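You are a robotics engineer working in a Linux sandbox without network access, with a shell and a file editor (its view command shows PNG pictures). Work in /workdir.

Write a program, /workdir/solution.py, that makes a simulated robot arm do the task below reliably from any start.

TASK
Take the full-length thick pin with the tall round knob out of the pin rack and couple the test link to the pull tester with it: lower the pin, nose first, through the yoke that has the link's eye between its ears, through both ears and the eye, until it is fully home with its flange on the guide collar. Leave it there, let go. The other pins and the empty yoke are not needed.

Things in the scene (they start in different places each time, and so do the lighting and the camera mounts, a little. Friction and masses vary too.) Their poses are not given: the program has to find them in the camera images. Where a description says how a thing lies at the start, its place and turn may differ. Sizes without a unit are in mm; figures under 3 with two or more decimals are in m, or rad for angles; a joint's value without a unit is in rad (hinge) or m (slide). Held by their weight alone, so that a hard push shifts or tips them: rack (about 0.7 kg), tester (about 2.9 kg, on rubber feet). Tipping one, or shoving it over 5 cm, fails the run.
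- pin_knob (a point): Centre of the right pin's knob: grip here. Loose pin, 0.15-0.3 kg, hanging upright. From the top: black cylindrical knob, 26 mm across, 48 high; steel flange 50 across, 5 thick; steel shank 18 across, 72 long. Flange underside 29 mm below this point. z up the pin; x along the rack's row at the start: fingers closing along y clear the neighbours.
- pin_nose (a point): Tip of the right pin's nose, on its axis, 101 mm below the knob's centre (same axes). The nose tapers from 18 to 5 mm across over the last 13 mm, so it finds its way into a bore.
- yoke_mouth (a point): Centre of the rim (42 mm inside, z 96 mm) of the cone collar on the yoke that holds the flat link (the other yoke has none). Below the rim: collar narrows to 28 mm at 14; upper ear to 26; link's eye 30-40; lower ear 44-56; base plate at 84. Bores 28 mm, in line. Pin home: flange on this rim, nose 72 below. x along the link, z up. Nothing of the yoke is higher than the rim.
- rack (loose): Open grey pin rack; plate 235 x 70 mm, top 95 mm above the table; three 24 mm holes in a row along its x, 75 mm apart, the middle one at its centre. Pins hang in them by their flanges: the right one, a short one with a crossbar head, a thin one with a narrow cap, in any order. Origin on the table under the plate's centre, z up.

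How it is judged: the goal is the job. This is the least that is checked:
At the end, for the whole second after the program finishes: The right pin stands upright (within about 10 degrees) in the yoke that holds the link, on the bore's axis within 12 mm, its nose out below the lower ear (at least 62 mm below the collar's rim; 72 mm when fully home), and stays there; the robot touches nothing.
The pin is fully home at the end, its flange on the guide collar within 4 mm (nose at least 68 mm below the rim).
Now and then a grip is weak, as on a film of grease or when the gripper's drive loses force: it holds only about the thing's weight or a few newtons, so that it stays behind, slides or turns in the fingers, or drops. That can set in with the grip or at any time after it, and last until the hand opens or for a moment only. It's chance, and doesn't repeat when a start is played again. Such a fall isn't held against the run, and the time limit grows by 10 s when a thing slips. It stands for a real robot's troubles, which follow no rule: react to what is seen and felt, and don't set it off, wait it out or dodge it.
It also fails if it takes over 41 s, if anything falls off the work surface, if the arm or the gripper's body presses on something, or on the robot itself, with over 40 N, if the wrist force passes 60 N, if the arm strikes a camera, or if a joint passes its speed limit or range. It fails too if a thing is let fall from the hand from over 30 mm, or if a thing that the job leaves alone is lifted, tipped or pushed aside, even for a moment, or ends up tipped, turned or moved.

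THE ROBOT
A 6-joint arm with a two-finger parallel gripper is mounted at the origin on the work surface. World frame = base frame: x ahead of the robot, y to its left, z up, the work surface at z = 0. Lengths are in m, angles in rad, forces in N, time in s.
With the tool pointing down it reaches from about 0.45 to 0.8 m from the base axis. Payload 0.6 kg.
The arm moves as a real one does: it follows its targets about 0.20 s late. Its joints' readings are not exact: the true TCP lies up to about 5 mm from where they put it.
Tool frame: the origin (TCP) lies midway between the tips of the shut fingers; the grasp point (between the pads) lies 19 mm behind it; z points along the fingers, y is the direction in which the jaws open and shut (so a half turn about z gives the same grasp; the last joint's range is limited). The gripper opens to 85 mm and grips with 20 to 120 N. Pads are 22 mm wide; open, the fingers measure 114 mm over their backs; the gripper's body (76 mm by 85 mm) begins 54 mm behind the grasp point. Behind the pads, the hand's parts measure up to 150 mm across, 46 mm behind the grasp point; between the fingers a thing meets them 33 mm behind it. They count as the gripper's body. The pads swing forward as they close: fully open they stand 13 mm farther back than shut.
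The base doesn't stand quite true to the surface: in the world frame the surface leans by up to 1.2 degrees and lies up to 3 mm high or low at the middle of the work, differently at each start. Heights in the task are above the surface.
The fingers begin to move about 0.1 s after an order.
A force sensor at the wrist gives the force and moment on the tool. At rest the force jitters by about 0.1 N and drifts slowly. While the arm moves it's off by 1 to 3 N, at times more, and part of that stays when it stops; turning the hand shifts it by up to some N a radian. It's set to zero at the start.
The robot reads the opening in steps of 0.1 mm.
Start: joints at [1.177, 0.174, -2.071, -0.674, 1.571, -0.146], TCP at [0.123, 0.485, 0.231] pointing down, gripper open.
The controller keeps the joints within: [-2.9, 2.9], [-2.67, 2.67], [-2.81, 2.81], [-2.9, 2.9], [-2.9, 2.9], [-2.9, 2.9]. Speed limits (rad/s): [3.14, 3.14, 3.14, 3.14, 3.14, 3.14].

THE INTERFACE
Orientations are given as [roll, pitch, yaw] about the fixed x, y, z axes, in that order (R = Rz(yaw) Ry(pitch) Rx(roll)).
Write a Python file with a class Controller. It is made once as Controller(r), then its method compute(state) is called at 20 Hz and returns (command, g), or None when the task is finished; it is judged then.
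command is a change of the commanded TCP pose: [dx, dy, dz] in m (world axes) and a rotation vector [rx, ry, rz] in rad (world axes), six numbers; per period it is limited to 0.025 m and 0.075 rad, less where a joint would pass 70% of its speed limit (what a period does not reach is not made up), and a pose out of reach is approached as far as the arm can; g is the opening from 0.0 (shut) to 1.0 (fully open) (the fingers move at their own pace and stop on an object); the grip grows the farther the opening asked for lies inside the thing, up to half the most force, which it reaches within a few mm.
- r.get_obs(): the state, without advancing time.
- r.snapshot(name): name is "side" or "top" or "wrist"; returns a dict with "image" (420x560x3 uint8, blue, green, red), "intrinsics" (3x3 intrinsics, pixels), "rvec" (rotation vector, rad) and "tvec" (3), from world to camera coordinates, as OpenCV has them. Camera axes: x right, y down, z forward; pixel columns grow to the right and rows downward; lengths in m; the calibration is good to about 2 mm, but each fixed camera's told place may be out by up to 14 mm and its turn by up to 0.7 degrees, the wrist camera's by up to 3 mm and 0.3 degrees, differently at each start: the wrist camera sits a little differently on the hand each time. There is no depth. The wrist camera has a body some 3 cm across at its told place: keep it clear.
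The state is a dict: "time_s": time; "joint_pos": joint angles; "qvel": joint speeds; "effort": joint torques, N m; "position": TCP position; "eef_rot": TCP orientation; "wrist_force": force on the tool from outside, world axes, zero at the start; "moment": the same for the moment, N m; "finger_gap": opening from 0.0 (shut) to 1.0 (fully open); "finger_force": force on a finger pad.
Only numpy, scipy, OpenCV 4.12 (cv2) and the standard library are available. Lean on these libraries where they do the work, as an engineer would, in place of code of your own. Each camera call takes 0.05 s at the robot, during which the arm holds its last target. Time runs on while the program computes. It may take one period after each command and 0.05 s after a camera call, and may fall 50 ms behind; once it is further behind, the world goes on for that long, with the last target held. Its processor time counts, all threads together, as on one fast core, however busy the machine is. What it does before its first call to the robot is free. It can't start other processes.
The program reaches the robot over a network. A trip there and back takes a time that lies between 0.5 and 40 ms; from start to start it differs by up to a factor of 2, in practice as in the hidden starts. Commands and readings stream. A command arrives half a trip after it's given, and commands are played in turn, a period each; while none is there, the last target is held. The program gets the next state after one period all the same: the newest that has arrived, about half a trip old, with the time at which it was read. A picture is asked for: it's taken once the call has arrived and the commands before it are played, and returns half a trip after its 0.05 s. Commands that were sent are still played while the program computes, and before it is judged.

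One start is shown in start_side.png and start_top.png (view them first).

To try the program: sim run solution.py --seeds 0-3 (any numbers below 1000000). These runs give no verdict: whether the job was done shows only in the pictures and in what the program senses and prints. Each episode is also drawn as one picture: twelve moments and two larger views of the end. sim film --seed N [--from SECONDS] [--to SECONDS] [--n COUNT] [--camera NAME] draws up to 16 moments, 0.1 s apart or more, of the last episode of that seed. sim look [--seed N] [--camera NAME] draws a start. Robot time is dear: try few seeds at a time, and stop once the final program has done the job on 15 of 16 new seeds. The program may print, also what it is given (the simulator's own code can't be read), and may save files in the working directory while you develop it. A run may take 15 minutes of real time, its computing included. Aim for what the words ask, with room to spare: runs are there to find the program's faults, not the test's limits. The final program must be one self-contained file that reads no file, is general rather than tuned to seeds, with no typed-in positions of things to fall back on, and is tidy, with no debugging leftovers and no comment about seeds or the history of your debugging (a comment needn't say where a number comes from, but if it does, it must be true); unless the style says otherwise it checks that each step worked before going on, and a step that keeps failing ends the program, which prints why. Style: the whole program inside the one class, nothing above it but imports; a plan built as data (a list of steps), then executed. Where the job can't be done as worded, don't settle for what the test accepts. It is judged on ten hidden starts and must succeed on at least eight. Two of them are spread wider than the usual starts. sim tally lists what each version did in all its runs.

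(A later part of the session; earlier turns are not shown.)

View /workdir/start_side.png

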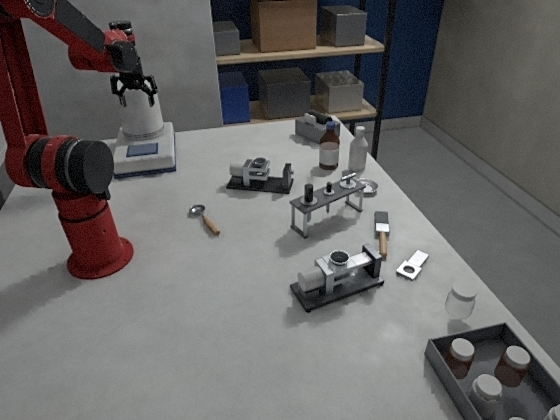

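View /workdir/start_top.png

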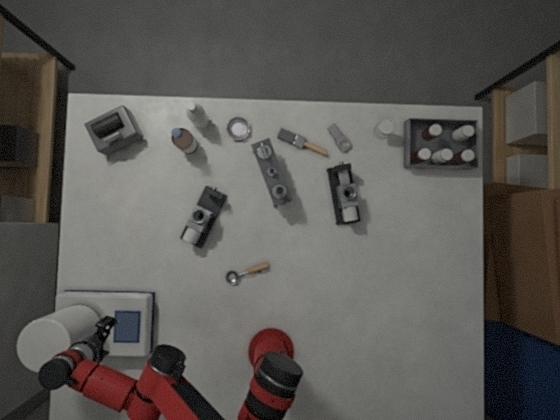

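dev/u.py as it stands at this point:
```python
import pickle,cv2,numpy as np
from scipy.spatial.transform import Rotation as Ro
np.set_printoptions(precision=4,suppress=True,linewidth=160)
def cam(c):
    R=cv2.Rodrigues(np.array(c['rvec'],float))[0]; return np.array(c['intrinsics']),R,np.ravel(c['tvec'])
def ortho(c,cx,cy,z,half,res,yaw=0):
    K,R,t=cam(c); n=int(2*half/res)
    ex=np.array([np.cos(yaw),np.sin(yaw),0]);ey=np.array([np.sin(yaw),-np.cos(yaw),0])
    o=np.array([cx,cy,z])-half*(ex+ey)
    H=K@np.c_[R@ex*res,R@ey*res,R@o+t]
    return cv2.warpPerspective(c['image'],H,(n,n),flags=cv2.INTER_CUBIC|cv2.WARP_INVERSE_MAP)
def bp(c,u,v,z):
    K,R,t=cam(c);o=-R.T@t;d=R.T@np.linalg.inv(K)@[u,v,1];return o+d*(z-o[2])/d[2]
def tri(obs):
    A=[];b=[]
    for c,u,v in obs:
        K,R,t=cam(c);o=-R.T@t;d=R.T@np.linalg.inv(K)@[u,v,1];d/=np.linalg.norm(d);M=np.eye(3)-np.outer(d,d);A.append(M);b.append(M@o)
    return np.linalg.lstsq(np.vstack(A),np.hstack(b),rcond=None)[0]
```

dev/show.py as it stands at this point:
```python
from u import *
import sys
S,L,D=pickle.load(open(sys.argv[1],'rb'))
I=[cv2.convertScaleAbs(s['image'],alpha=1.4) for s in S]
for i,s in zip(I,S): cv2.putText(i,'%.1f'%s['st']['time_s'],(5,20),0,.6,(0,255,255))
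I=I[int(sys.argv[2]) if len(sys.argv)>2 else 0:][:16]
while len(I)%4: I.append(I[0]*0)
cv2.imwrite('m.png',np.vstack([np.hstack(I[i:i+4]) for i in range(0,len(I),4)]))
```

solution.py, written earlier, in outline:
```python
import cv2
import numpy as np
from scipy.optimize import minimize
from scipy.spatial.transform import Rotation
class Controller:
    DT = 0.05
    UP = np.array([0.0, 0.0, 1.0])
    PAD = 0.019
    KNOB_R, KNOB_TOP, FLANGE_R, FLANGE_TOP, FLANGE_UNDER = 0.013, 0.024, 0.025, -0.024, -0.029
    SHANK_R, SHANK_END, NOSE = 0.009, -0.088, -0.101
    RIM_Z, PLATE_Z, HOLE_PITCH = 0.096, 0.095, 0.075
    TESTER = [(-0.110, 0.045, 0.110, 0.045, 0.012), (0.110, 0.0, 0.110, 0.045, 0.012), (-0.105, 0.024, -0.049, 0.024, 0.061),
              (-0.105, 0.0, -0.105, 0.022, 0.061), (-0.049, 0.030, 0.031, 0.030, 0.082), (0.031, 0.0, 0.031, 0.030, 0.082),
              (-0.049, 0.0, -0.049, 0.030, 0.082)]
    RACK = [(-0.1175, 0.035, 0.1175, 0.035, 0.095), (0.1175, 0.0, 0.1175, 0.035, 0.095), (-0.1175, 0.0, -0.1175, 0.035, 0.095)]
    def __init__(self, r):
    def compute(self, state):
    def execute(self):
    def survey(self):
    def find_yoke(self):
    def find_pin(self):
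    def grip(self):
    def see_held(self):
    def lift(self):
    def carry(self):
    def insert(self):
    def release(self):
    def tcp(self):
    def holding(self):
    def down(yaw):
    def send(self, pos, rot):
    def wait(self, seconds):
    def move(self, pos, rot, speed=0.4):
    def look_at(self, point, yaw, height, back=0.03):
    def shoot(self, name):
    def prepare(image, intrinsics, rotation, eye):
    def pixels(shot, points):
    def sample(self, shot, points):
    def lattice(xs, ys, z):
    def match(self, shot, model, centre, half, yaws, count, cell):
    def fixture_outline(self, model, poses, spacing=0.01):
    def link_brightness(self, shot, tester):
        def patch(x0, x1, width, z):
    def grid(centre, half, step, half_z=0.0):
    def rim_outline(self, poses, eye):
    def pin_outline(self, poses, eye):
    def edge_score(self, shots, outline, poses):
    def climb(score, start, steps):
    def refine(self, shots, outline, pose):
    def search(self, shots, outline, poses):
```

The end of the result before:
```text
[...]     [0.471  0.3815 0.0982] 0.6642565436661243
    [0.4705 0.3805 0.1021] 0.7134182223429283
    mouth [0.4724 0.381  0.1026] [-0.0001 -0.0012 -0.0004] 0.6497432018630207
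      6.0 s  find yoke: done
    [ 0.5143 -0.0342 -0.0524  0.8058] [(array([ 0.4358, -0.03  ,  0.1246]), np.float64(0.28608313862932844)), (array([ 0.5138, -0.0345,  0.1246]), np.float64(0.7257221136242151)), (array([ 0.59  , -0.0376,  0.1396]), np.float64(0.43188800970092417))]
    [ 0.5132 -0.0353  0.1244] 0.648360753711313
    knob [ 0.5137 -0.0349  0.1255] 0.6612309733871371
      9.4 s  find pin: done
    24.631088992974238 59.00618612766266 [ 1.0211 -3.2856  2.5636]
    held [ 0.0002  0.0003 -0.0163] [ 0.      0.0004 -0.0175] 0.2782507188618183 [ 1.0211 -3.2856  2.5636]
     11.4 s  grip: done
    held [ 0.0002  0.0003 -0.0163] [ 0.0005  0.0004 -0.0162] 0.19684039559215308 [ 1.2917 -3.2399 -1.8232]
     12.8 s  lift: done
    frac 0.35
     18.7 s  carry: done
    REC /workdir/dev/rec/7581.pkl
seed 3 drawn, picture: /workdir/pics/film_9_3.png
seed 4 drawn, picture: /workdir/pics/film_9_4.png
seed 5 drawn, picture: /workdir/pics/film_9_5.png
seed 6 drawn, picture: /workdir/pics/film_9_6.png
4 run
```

```bash
cd /workdir/dev; python3 -c "
from u import *
rows=[]
for f in '7456 9045 0648 7581'.split():
    S,L,D=pickle.load(open(f'rec/{f}.pkl','rb'))
    rows.append(np.hstack([cv2.convertScaleAbs(S[i]['image'],alpha=1.3) for i in (-7,-6,-3,-1)]))
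cv2.imwrite('m.png',np.vstack(rows))
S,L,D=pickle.load(open('rec/7456.pkl','rb'))
for st,o in L:
  if 12.2<st['time_s']<14.2: print('%.2f'%st['time_s'],st['position'],st['wrist_force'].round(1),'%.1f %.1f'%(st['finger_gap']*85,st['finger_force']),o[1])
"
```

View /workdir/dev/m.png

```text
12.23 [0.5028 0.0576 0.1031] [-0.1 -1.6 -0.1] 31.4 0.0 0.0
12.28 [0.5032 0.0579 0.1034] [-0.3 -0.1  3.5] 24.6 60.8 0.0
12.33 [0.5033 0.0578 0.1033] [-0.5 -2.   5.6] 24.6 60.4 0.0
12.38 [0.5032 0.0577 0.1034] [ 0.2 -1.5  1.4] 24.6 59.2 0.0
12.43 [0.5032 0.0577 0.1034] [-0.1 -1.5  1.3] 24.6 59.3 0.0
12.48 [0.5032 0.0577 0.1034] [-0.2 -1.6  1.4] 24.6 59.3 0.0
12.53 [0.5032 0.0577 0.1034] [-0.5 -1.4  1.5] 24.6 59.3 0.0
12.58 [0.5032 0.0577 0.1034] [-0.1 -1.6  1.2] 24.6 59.3 0.0
12.63 [0.5032 0.0577 0.1034] [-0.1 -1.5  1.5] 24.6 59.3 0.0
12.68 [0.5032 0.0577 0.1034] [-0.2 -1.7  1.7] 24.6 59.3 0.0
12.73 [0.5032 0.0577 0.1034] [-0.5 -1.7  2.2] 24.6 59.3 0.0
12.84 [0.5032 0.0577 0.1034] [-0.4 -1.4  2.5] 24.6 59.3 0.0
12.89 [0.5032 0.0577 0.1034] [-0.4 -1.8  2.4] 24.6 59.3 0.0
12.94 [0.5032 0.0579 0.1034] [ 1.6 -1.1  1.4] 24.6 59.3 0.0
12.99 [0.5019 0.0577 0.1034] [ 0.7 -1.8 -1.1] 25.2 26.2 0.0
13.04 [0.4998 0.0578 0.104 ] [-0.3 -1.6 -3. ] 25.4 15.8 0.0
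13.09 [0.4995 0.0579 0.1076] [-0.7 -1.  -3. ] 25.4 14.8 0.0
13.14 [0.5005 0.0577 0.1137] [ 0.3 -1.4 -2.1] 25.4 13.6 0.0
13.19 [0.501  0.0577 0.1205] [ 0.3 -1.5 -2.3] 25.4 11.0 0.0
13.24 [0.5011 0.0577 0.1279] [-0.8 -2.  -1.8] 25.4 8.7 0.0
13.29 [0.5012 0.0577 0.1362] [-1.  -2.8 -1.5] 25.3 7.9 0.0
13.34 [0.5014 0.0578 0.1451] [-0.3 -2.  -0.1] 24.4 12.6 0.0
13.39 [0.5017 0.0579 0.1544] [-0.4 -1.3 -0.3] 17.9 0.0 0.0
13.44 [0.5021 0.0577 0.164 ] [ 0.4 -1.4 -0.3] 9.9 0.0 0.0
13.49 [0.5022 0.0578 0.1731] [ 1.3 -0.8 -0.4] 1.9 0.0 0.0
13.54 [0.5022 0.0578 0.1816] [-1.  -1.9 -1.6] 0.0 0.0 0.0
13.59 [0.5022 0.0577 0.1895] [-0.  -2.1 -1.8] 0.0 0.0 0.0
13.64 [0.5023 0.0578 0.1965] [ 0.5 -1.6  0.3] 0.0 0.0 0.0
13.69 [0.5023 0.0577 0.2021] [-0.5 -1.8  0.4] 0.0 0.0 0.0
13.74 [0.5023 0.0578 0.2063] [-0.2 -1.9  0.7] 0.0 0.0 0.0
13.79 [0.5022 0.0578 0.2088] [-0.2 -1.8  1. ] 0.0 0.0 0.0
13.84 [0.502  0.0577 0.21  ] [ 0.  -1.6 -0.2] 0.0 0.0 0.0
13.89 [0.5018 0.0578 0.2106] [-0.  -1.6 -0.4] 0.0 0.0 0.0
13.94 [0.5018 0.0578 0.211 ] [-0.1 -1.4 -0.4] 0.0 0.0 0.0
13.99 [0.5019 0.0577 0.2114] [-0.  -1.5 -0.2] 0.0 0.0 0.0
14.04 [0.5021 0.0577 0.2117] [-0.1 -1.2 -0.3] 0.0 0.0 0.0
14.09 [0.5022 0.0577 0.2119] [-0.3 -1.2 -0.4] 0.0 0.0 1.0
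14.19 [0.5024 0.0577 0.2123] [ 0.  -1.2 -0.4] 0.0 0.0 1.0
```

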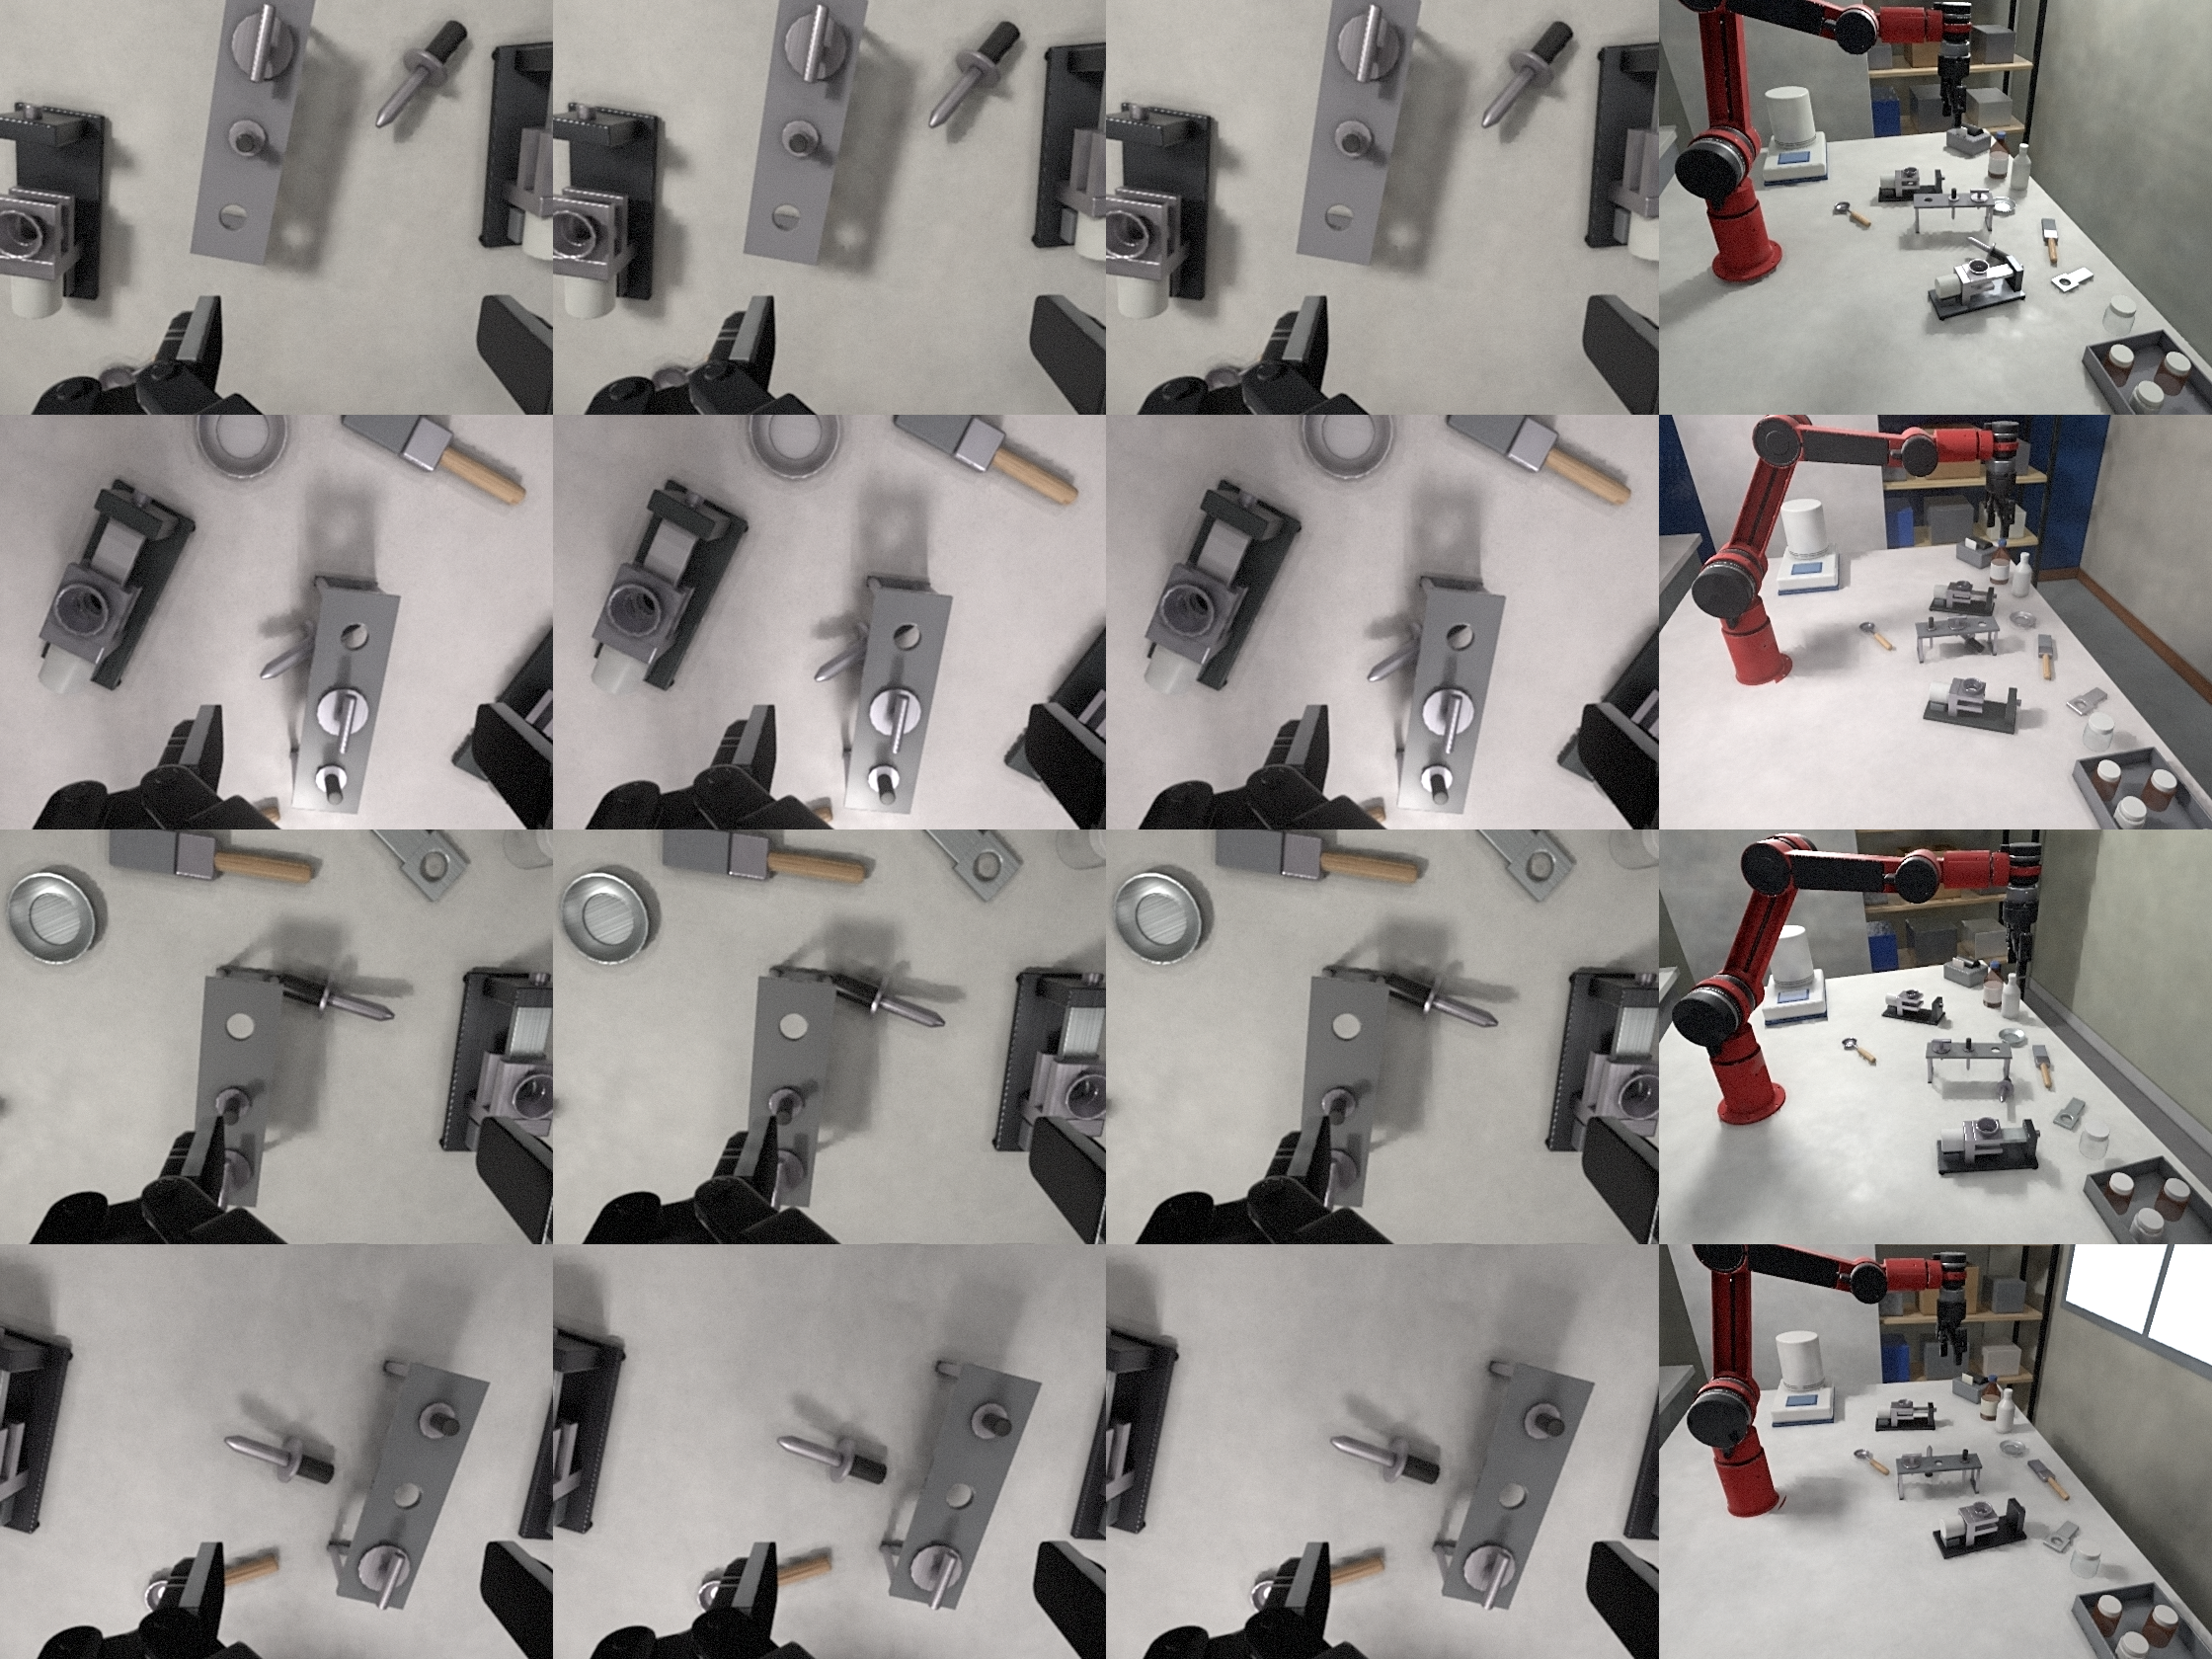

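```bash
cd /workdir/dev; python3 show.py rec/0648.pkl 1;  python3 -c "
from u import *
S,L,D=pickle.load(open('rec/0648.pkl','rb'))
for st,o in L:
  if 11.3<st['time_s']<13.2: print('%.2f'%st['time_s'],st['position'],st['wrist_force'].round(1),'%.1f %.1f'%(st['finger_gap']*85,st['finger_force']),o[1])
im=cv2.imread('m.png');cv2.imwrite('m.png',im[:840])
"; sim film --seed 6 --from 13.2 --to 14.8 --n 16 --camera side
```

View /workdir/dev/m.png

```text
11.35 [ 0.6655 -0.079   0.1056] [ 2.8 -1.3 -0.6] 59.5 0.0 0.7
11.40 [ 0.6653 -0.0792  0.1024] [ 2.3 -1.  -0.9] 59.5 0.0 0.7
11.45 [ 0.6654 -0.0795  0.1007] [ 2.1 -1.1 -0.2] 59.5 0.0 0.7
11.50 [ 0.6658 -0.0796  0.1001] [ 2.2 -1.3 -0.3] 59.5 0.0 0.7
11.55 [ 0.6661 -0.0798  0.1   ] [ 2.6 -1.5  0.1] 59.5 0.0 0.7
11.60 [ 0.6663 -0.0799  0.1   ] [ 2.3 -1.   0.3] 59.5 0.0 0.7
11.65 [ 0.6662 -0.0799  0.0998] [ 2.9 -1.3  0.4] 59.5 0.0 0.7
11.70 [ 0.6661 -0.08    0.0996] [ 2.5 -1.1  0.4] 59.5 0.0 0.0
11.75 [ 0.666  -0.08    0.0993] [ 2.  -1.5 -0. ] 59.5 0.0 0.0
11.80 [ 0.6659 -0.08    0.0992] [ 2.1 -1.5  0.2] 59.5 0.0 0.0
11.85 [ 0.6659 -0.08    0.0991] [ 2.3 -1.4  0.3] 53.6 0.0 0.0
11.90 [ 0.6659 -0.08    0.099 ] [ 2.3 -1.9  0.3] 46.3 0.2 0.0
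11.95 [ 0.6668 -0.0795  0.1001] [ 2.8 -1.6  0.9] 38.9 0.0 0.0
12.00 [ 0.6672 -0.0802  0.1008] [ 2.4 -5.2  4.2] 31.5 1.8 0.0
12.05 [ 0.6676 -0.0812  0.1014] [ 2.2 -2.3  6.9] 24.6 60.5 0.0
12.10 [ 0.6676 -0.0812  0.1014] [ 1.5 -2.6  8.5] 24.6 60.0 0.0
12.15 [ 0.6676 -0.0811  0.1014] [ 1.3 -2.8  8.9] 24.6 59.9 0.0
12.20 [ 0.6676 -0.0811  0.1014] [ 1.6 -2.1  8.4] 24.6 59.9 0.0
12.25 [ 0.6676 -0.0811  0.1014] [ 1.9 -2.7  7.9] 24.6 59.8 0.0
12.30 [ 0.6676 -0.0811  0.1014] [ 1.5 -2.   8. ] 24.6 59.9 0.0
12.35 [ 0.6676 -0.0811  0.1014] [ 1.6 -2.5  7.8] 24.6 59.8 0.0
12.40 [ 0.6676 -0.0811  0.1014] [ 1.7 -2.6  8.2] 24.6 59.8 0.0
12.45 [ 0.6676 -0.0811  0.1014] [ 1.7 -2.5  7.9] 24.6 59.9 0.0
12.50 [ 0.6676 -0.0811  0.1014] [ 1.8 -2.7  7.9] 24.6 59.8 0.0
12.60 [ 0.6676 -0.0811  0.1014] [ 1.7 -2.6  8. ] 24.6 59.8 0.0
12.65 [ 0.6676 -0.0811  0.1014] [ 1.7 -2.5  8.1] 24.6 59.9 0.0
12.70 [ 0.6675 -0.0811  0.1014] [ 3.6 -2.7  6.1] 24.6 59.6 0.0
12.75 [ 0.6668 -0.0808  0.1015] [ 3.9 -1.8  3.5] 24.6 59.3 0.0
12.80 [ 0.6651 -0.0802  0.1016] [ 3.6 -1.5 -0.2] 24.6 58.8 0.0
12.85 [ 0.6629 -0.0796  0.1024] [ 5.3 -1.5 -5.9] 24.6 58.9 0.0
12.90 [ 0.6623 -0.0796  0.1066] [ 3.1 -1.2 -5.2] 24.6 58.9 0.0
12.95 [ 0.6633 -0.0799  0.1144] [ 2.3 -1.8 -3.3] 24.6 58.9 0.0
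13.00 [ 0.6644 -0.08    0.1235] [ 1.8 -1.6 -2.2] 24.6 58.9 0.0
13.05 [ 0.6648 -0.0802  0.1323] [ 2.4 -0.9 -2.2] 24.6 58.9 0.0
13.10 [ 0.6647 -0.0802  0.1409] [ 2.1 -0.3 -2.9] 24.6 58.9 0.0
13.15 [ 0.6647 -0.0801  0.1499] [ 1.8 -0.4 -3. ] 24.6 58.9 0.0
picture: /workdir/dev/pics/part_0_6.png
```

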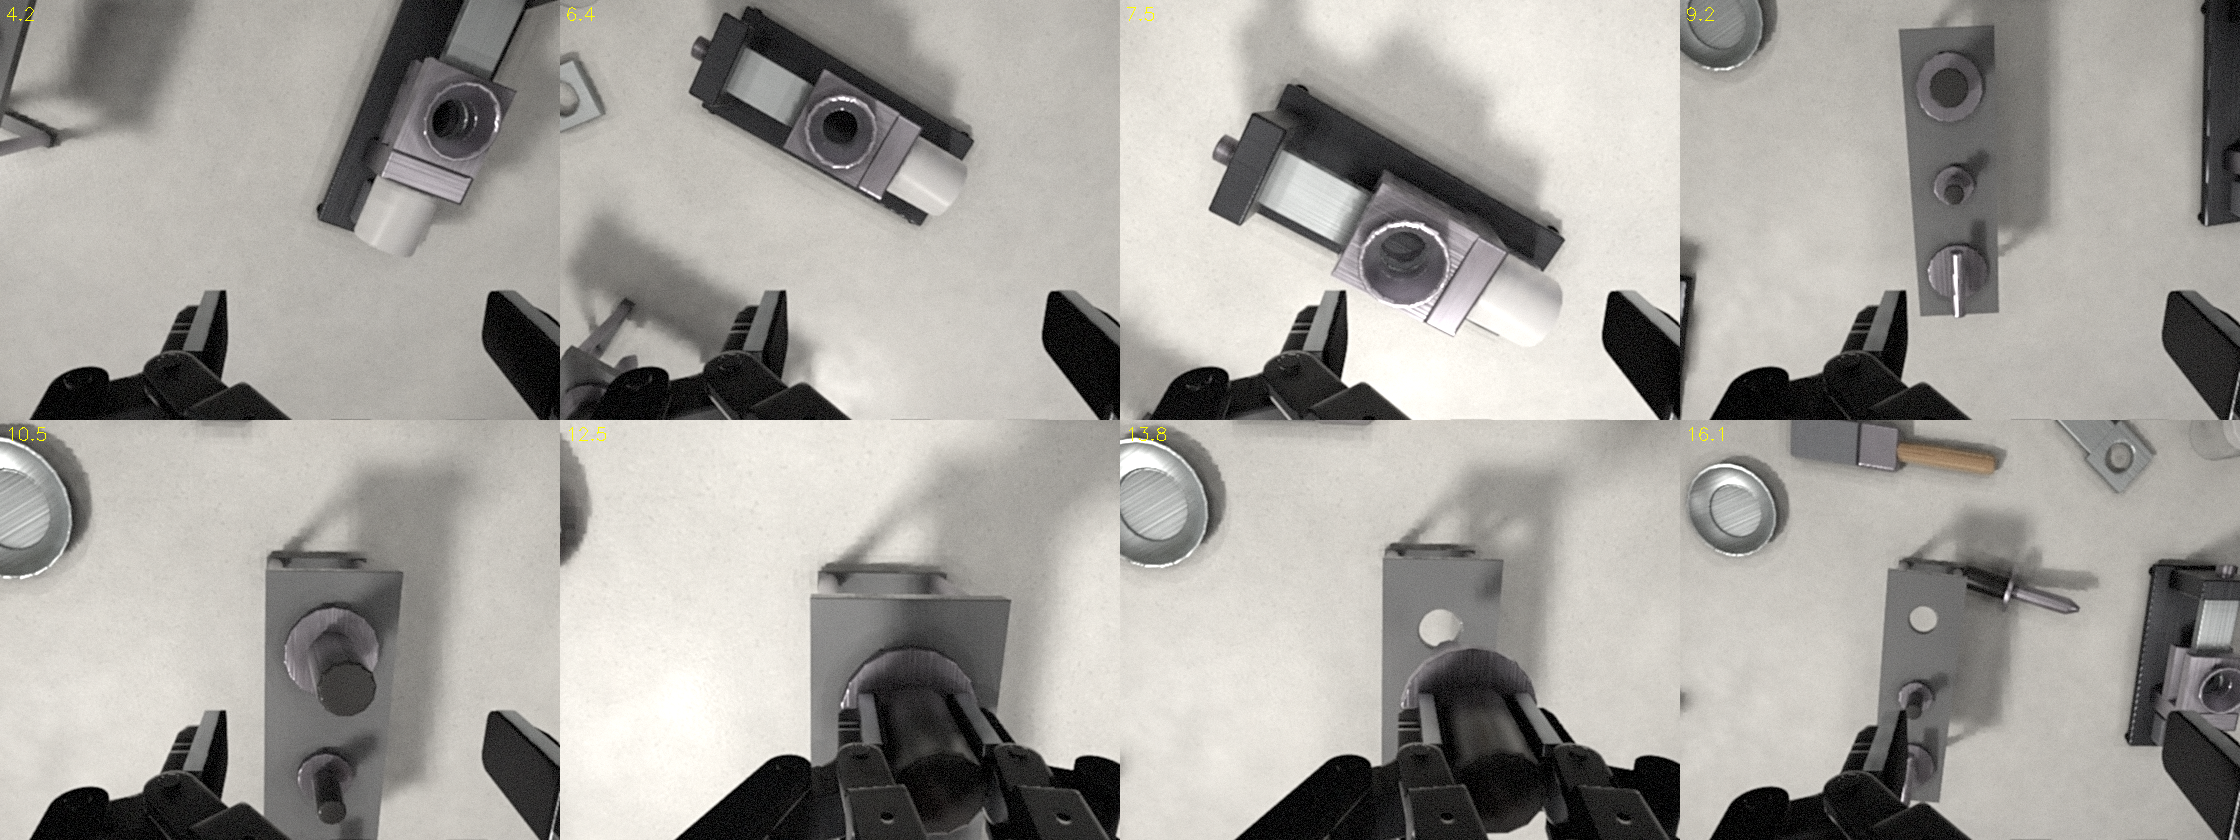

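```bash
cd /workdir/dev; cat > c.py <<'E'
from u import *
import sys; sys.path.insert(0,'..')
from solution import Controller
C=Controller(None)
def prep(c):
    K,R,t=cam(c); return C.prepare(c['image'],K,R,-R.T@t+R.T@c['mount']*(c['name']=='wrist'))
def ring(r,h):
    def f(poses,eye):
        a=np.linspace(0,2*np.pi,64,endpoint=False);o=np.c_[np.cos(a),np.sin(a),0*a]
        p=poses[:,None,:3]+r*o+h*C.UP; return p,np.cross(C.UP,o),np.ones(p.shape[:2])
    return f
if __name__=='__main__':
  I=[]
  for f in '6988 7456 9045 0648 7581'.split():
    S,L,D=pickle.load(open(f'rec/{f}.pkl','rb'))
    c=S[5];K,R,t=cam(c);st=c['st'];Rt=Ro.from_euler('xyz',st['eef_rot']).as_matrix()
    print(f,K[0,0],K[:2,2],Rt.T@(-R.T@t-st['position']),D['knob'])
    sh=[prep(S[4]),prep(S[5])]
    for nm,o in (('top',ring(.013,.024)),('fl',ring(.025,-.024)),('both',C.pin_outline)):
        print(nm,*[C.search(s,o,C.grid(D['knob'],.007,.001,.014)) for s in (sh[:1],sh[1:],sh)])
    for k in (4,5):
        im=cv2.resize(S[k]['image'],None,fx=3,fy=3,interpolation=cv2.INTER_CUBIC);px=C.pixels(prep(S[k]),C.pin_outline(D['knob'][None],0)[0][0])*3+1
        for p in px: cv2.circle(im,p.astype(int),1,(0,0,255),-1)
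        m=px.mean(0).astype(int);im=cv2.getRectSubPix(im,(400,400),(float(m[0]),float(m[1])));I.append(cv2.convertScaleAbs(im,alpha=1.6))
  cv2.imwrite('m.png',np.vstack([np.hstack(I[0::2]),np.hstack(I[1::2])]))
E
python3 c.py | sed 's/array//g;s/np.float64//g'
```

View /workdir/dev/m.png

View /workdir/dev/pics/part_0_6.png

```text
6988 438.26683838998594 [278.9461 221.0877] [ 0.0739 -0.0255 -0.1429] [0.5831 0.0544 0.1227]
top (([0.5822, 0.0536, 0.1108]), (0.8316156910732388)) (([0.583 , 0.0536, 0.1212]), (0.6672222963534296)) (([0.5843, 0.0547, 0.1243]), (0.6765135780442506))
fl (([0.5822, 0.0547, 0.1195]), (0.7758729844354093)) (([0.5824, 0.0542, 0.1231]), (0.6083991650375538)) (([0.5828, 0.0546, 0.1237]), (0.6616631042561494))
both (([0.5829, 0.0547, 0.1172]), (0.7408155273646116)) (([0.5824, 0.0537, 0.1204]), (0.5682857237756253)) (([0.5831, 0.0544, 0.1227]), (0.5838254821021109))
7456 438.26683838998594 [278.9461 221.0877] [ 0.0739 -0.0255 -0.1428] [0.5004 0.057  0.1211]
top (([0.4943, 0.0603, 0.1073]), (0.6813402390107512)) (([0.5005, 0.0569, 0.1152]), (0.6853101341985166)) (([0.5015, 0.0572, 0.1174]), (0.5787672644364648))
fl (([0.4992, 0.0596, 0.1105]), (0.5394028696464375)) (([0.5029, 0.0578, 0.117 ]), (0.5761382864438929)) (([0.5035, 0.0583, 0.1216]), (0.48921679134946316))
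both (([0.5009, 0.0584, 0.1156]), (0.5126959876623005)) (([0.502 , 0.057 , 0.1171]), (0.5358901944942772)) (([0.5035, 0.0576, 0.1208]), (0.490485965157859))
9045 438.26683838998594 [278.9461 221.0877] [ 0.0739 -0.0255 -0.1429] [ 0.6365 -0.0272  0.1246]
top (([ 0.6369, -0.0273,  0.1142]), (0.8529646554961801)) (([ 0.6335, -0.0292,  0.1186]), (0.7330802250653505)) (([ 0.6365, -0.0274,  0.1252]), (0.6439134697429836))
fl (([ 0.636 , -0.0272,  0.1209]), (0.8318977598100901)) (([ 0.6353, -0.0282,  0.1241]), (0.62999991531251)) (([ 0.6357, -0.028 ,  0.1249]), (0.6399119345514919))
both (([ 0.6364, -0.0269,  0.1197]), (0.8391016144305468)) (([ 0.6339, -0.0289,  0.1188]), (0.673157614748925)) (([ 0.6365, -0.0272,  0.1246]), (0.6113725713919849))
0648 438.26683838998594 [278.9461 221.0877] [ 0.0739 -0.0255 -0.1429] [ 0.6656 -0.0802  0.1154]
top (([ 0.6688, -0.0794,  0.1083]), (0.8487463127821684)) (([ 0.6657, -0.0804,  0.1159]), (0.7483761426992714)) (([ 0.6683, -0.0801,  0.1219]), (0.7126382514834404))
fl (([ 0.6688, -0.0781,  0.1174]), (0.6938871745951474)) (([ 0.6675, -0.0793,  0.1198]), (0.5553490699967369)) (([ 0.6688, -0.0786,  0.1213]), (0.5470202344586141))
both (([ 0.6687, -0.0791,  0.1154]), (0.7087419817224145)) (([ 0.6657, -0.0802,  0.1155]), (0.5797317814081907)) (([ 0.6686, -0.0791,  0.1222]), (0.5819666631985456))
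7581 438.26683838998594 [278.9461 221.0877] [ 0.0739 -0.0255 -0.1428] [ 0.5137 -0.0349  0.1255]
top (([ 0.5109, -0.034 ,  0.1118]), (0.7792070717550814)) (([ 0.5127, -0.0358,  0.1237]), (0.6779587953351438)) (([ 0.5142, -0.035 ,  0.1267]), (0.6404774154070765))
fl (([ 0.5139, -0.0342,  0.1302]), (0.7703781584277749)) (([ 0.5133, -0.0349,  0.1255]), (0.599009916651994)) (([ 0.5136, -0.0346,  0.128 ]), (0.6688888770295307))
both (([ 0.5128, -0.0344,  0.1209]), (0.7321919344365597)) (([ 0.5133, -0.0352,  0.1246]), (0.6487307633273304)) (([ 0.5138, -0.035 ,  0.1257]), (0.6620685454923659))
```

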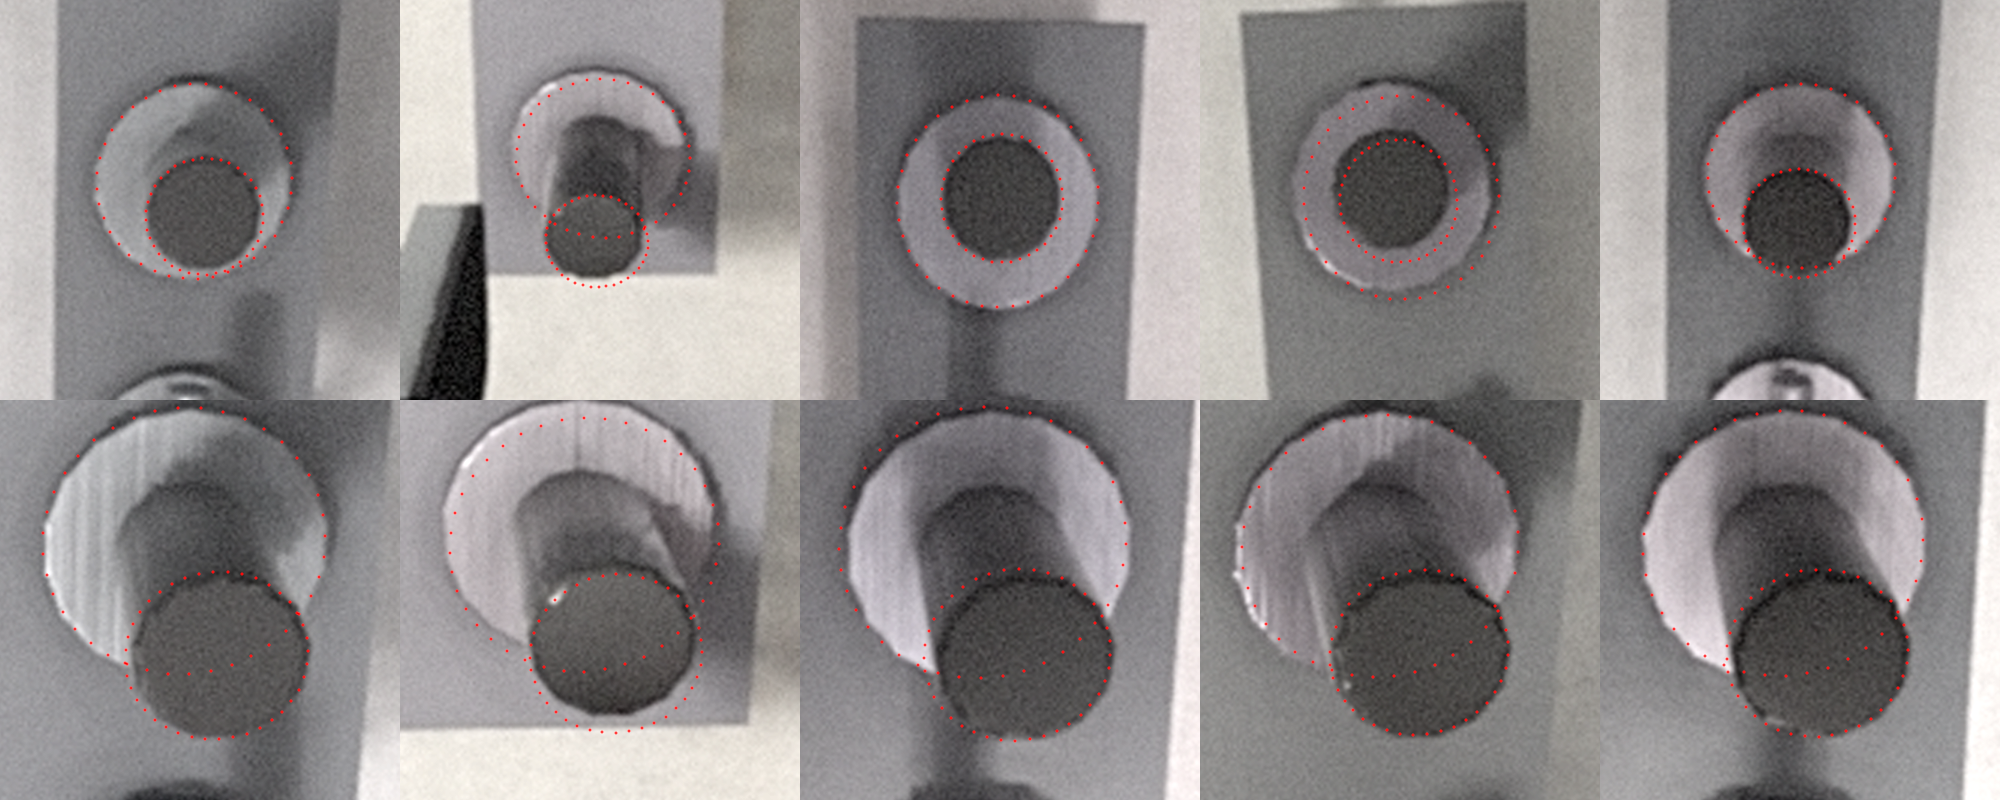

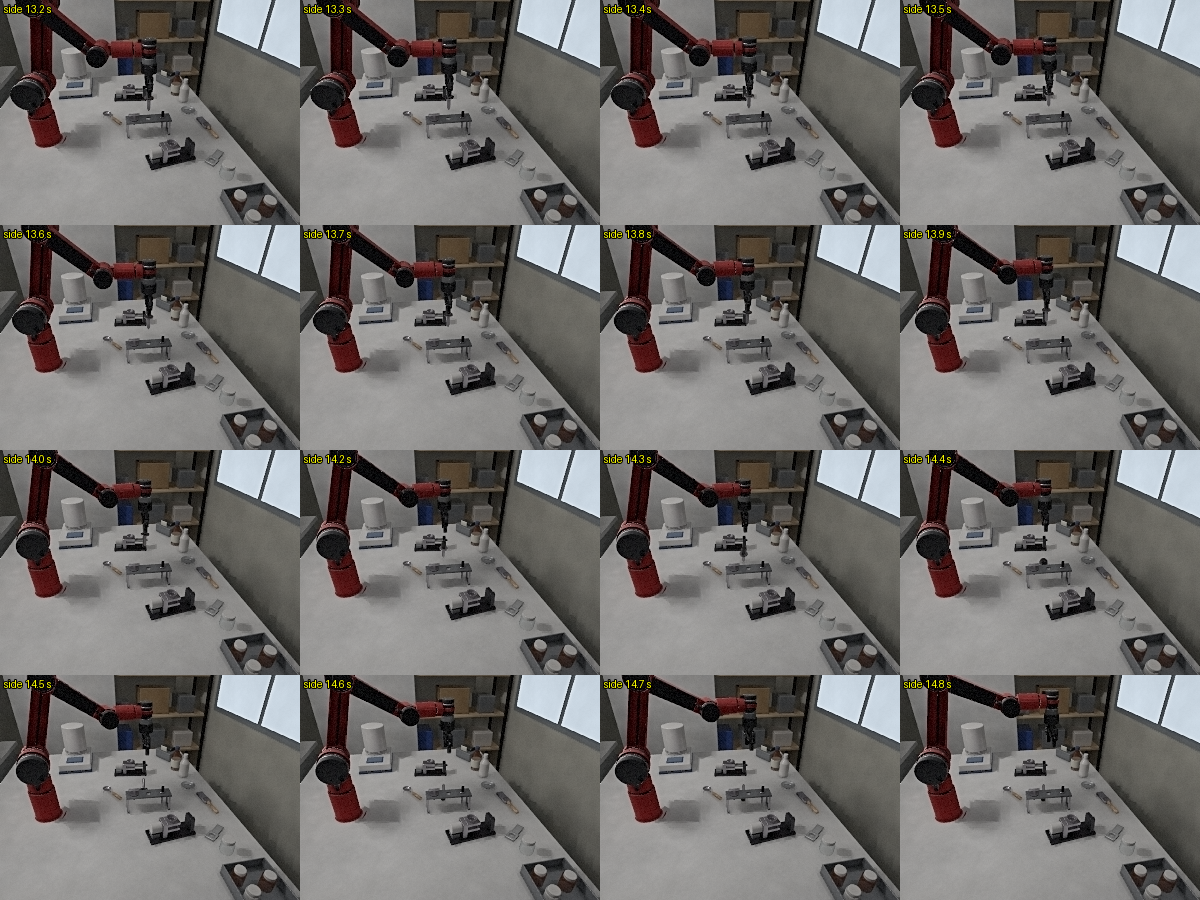

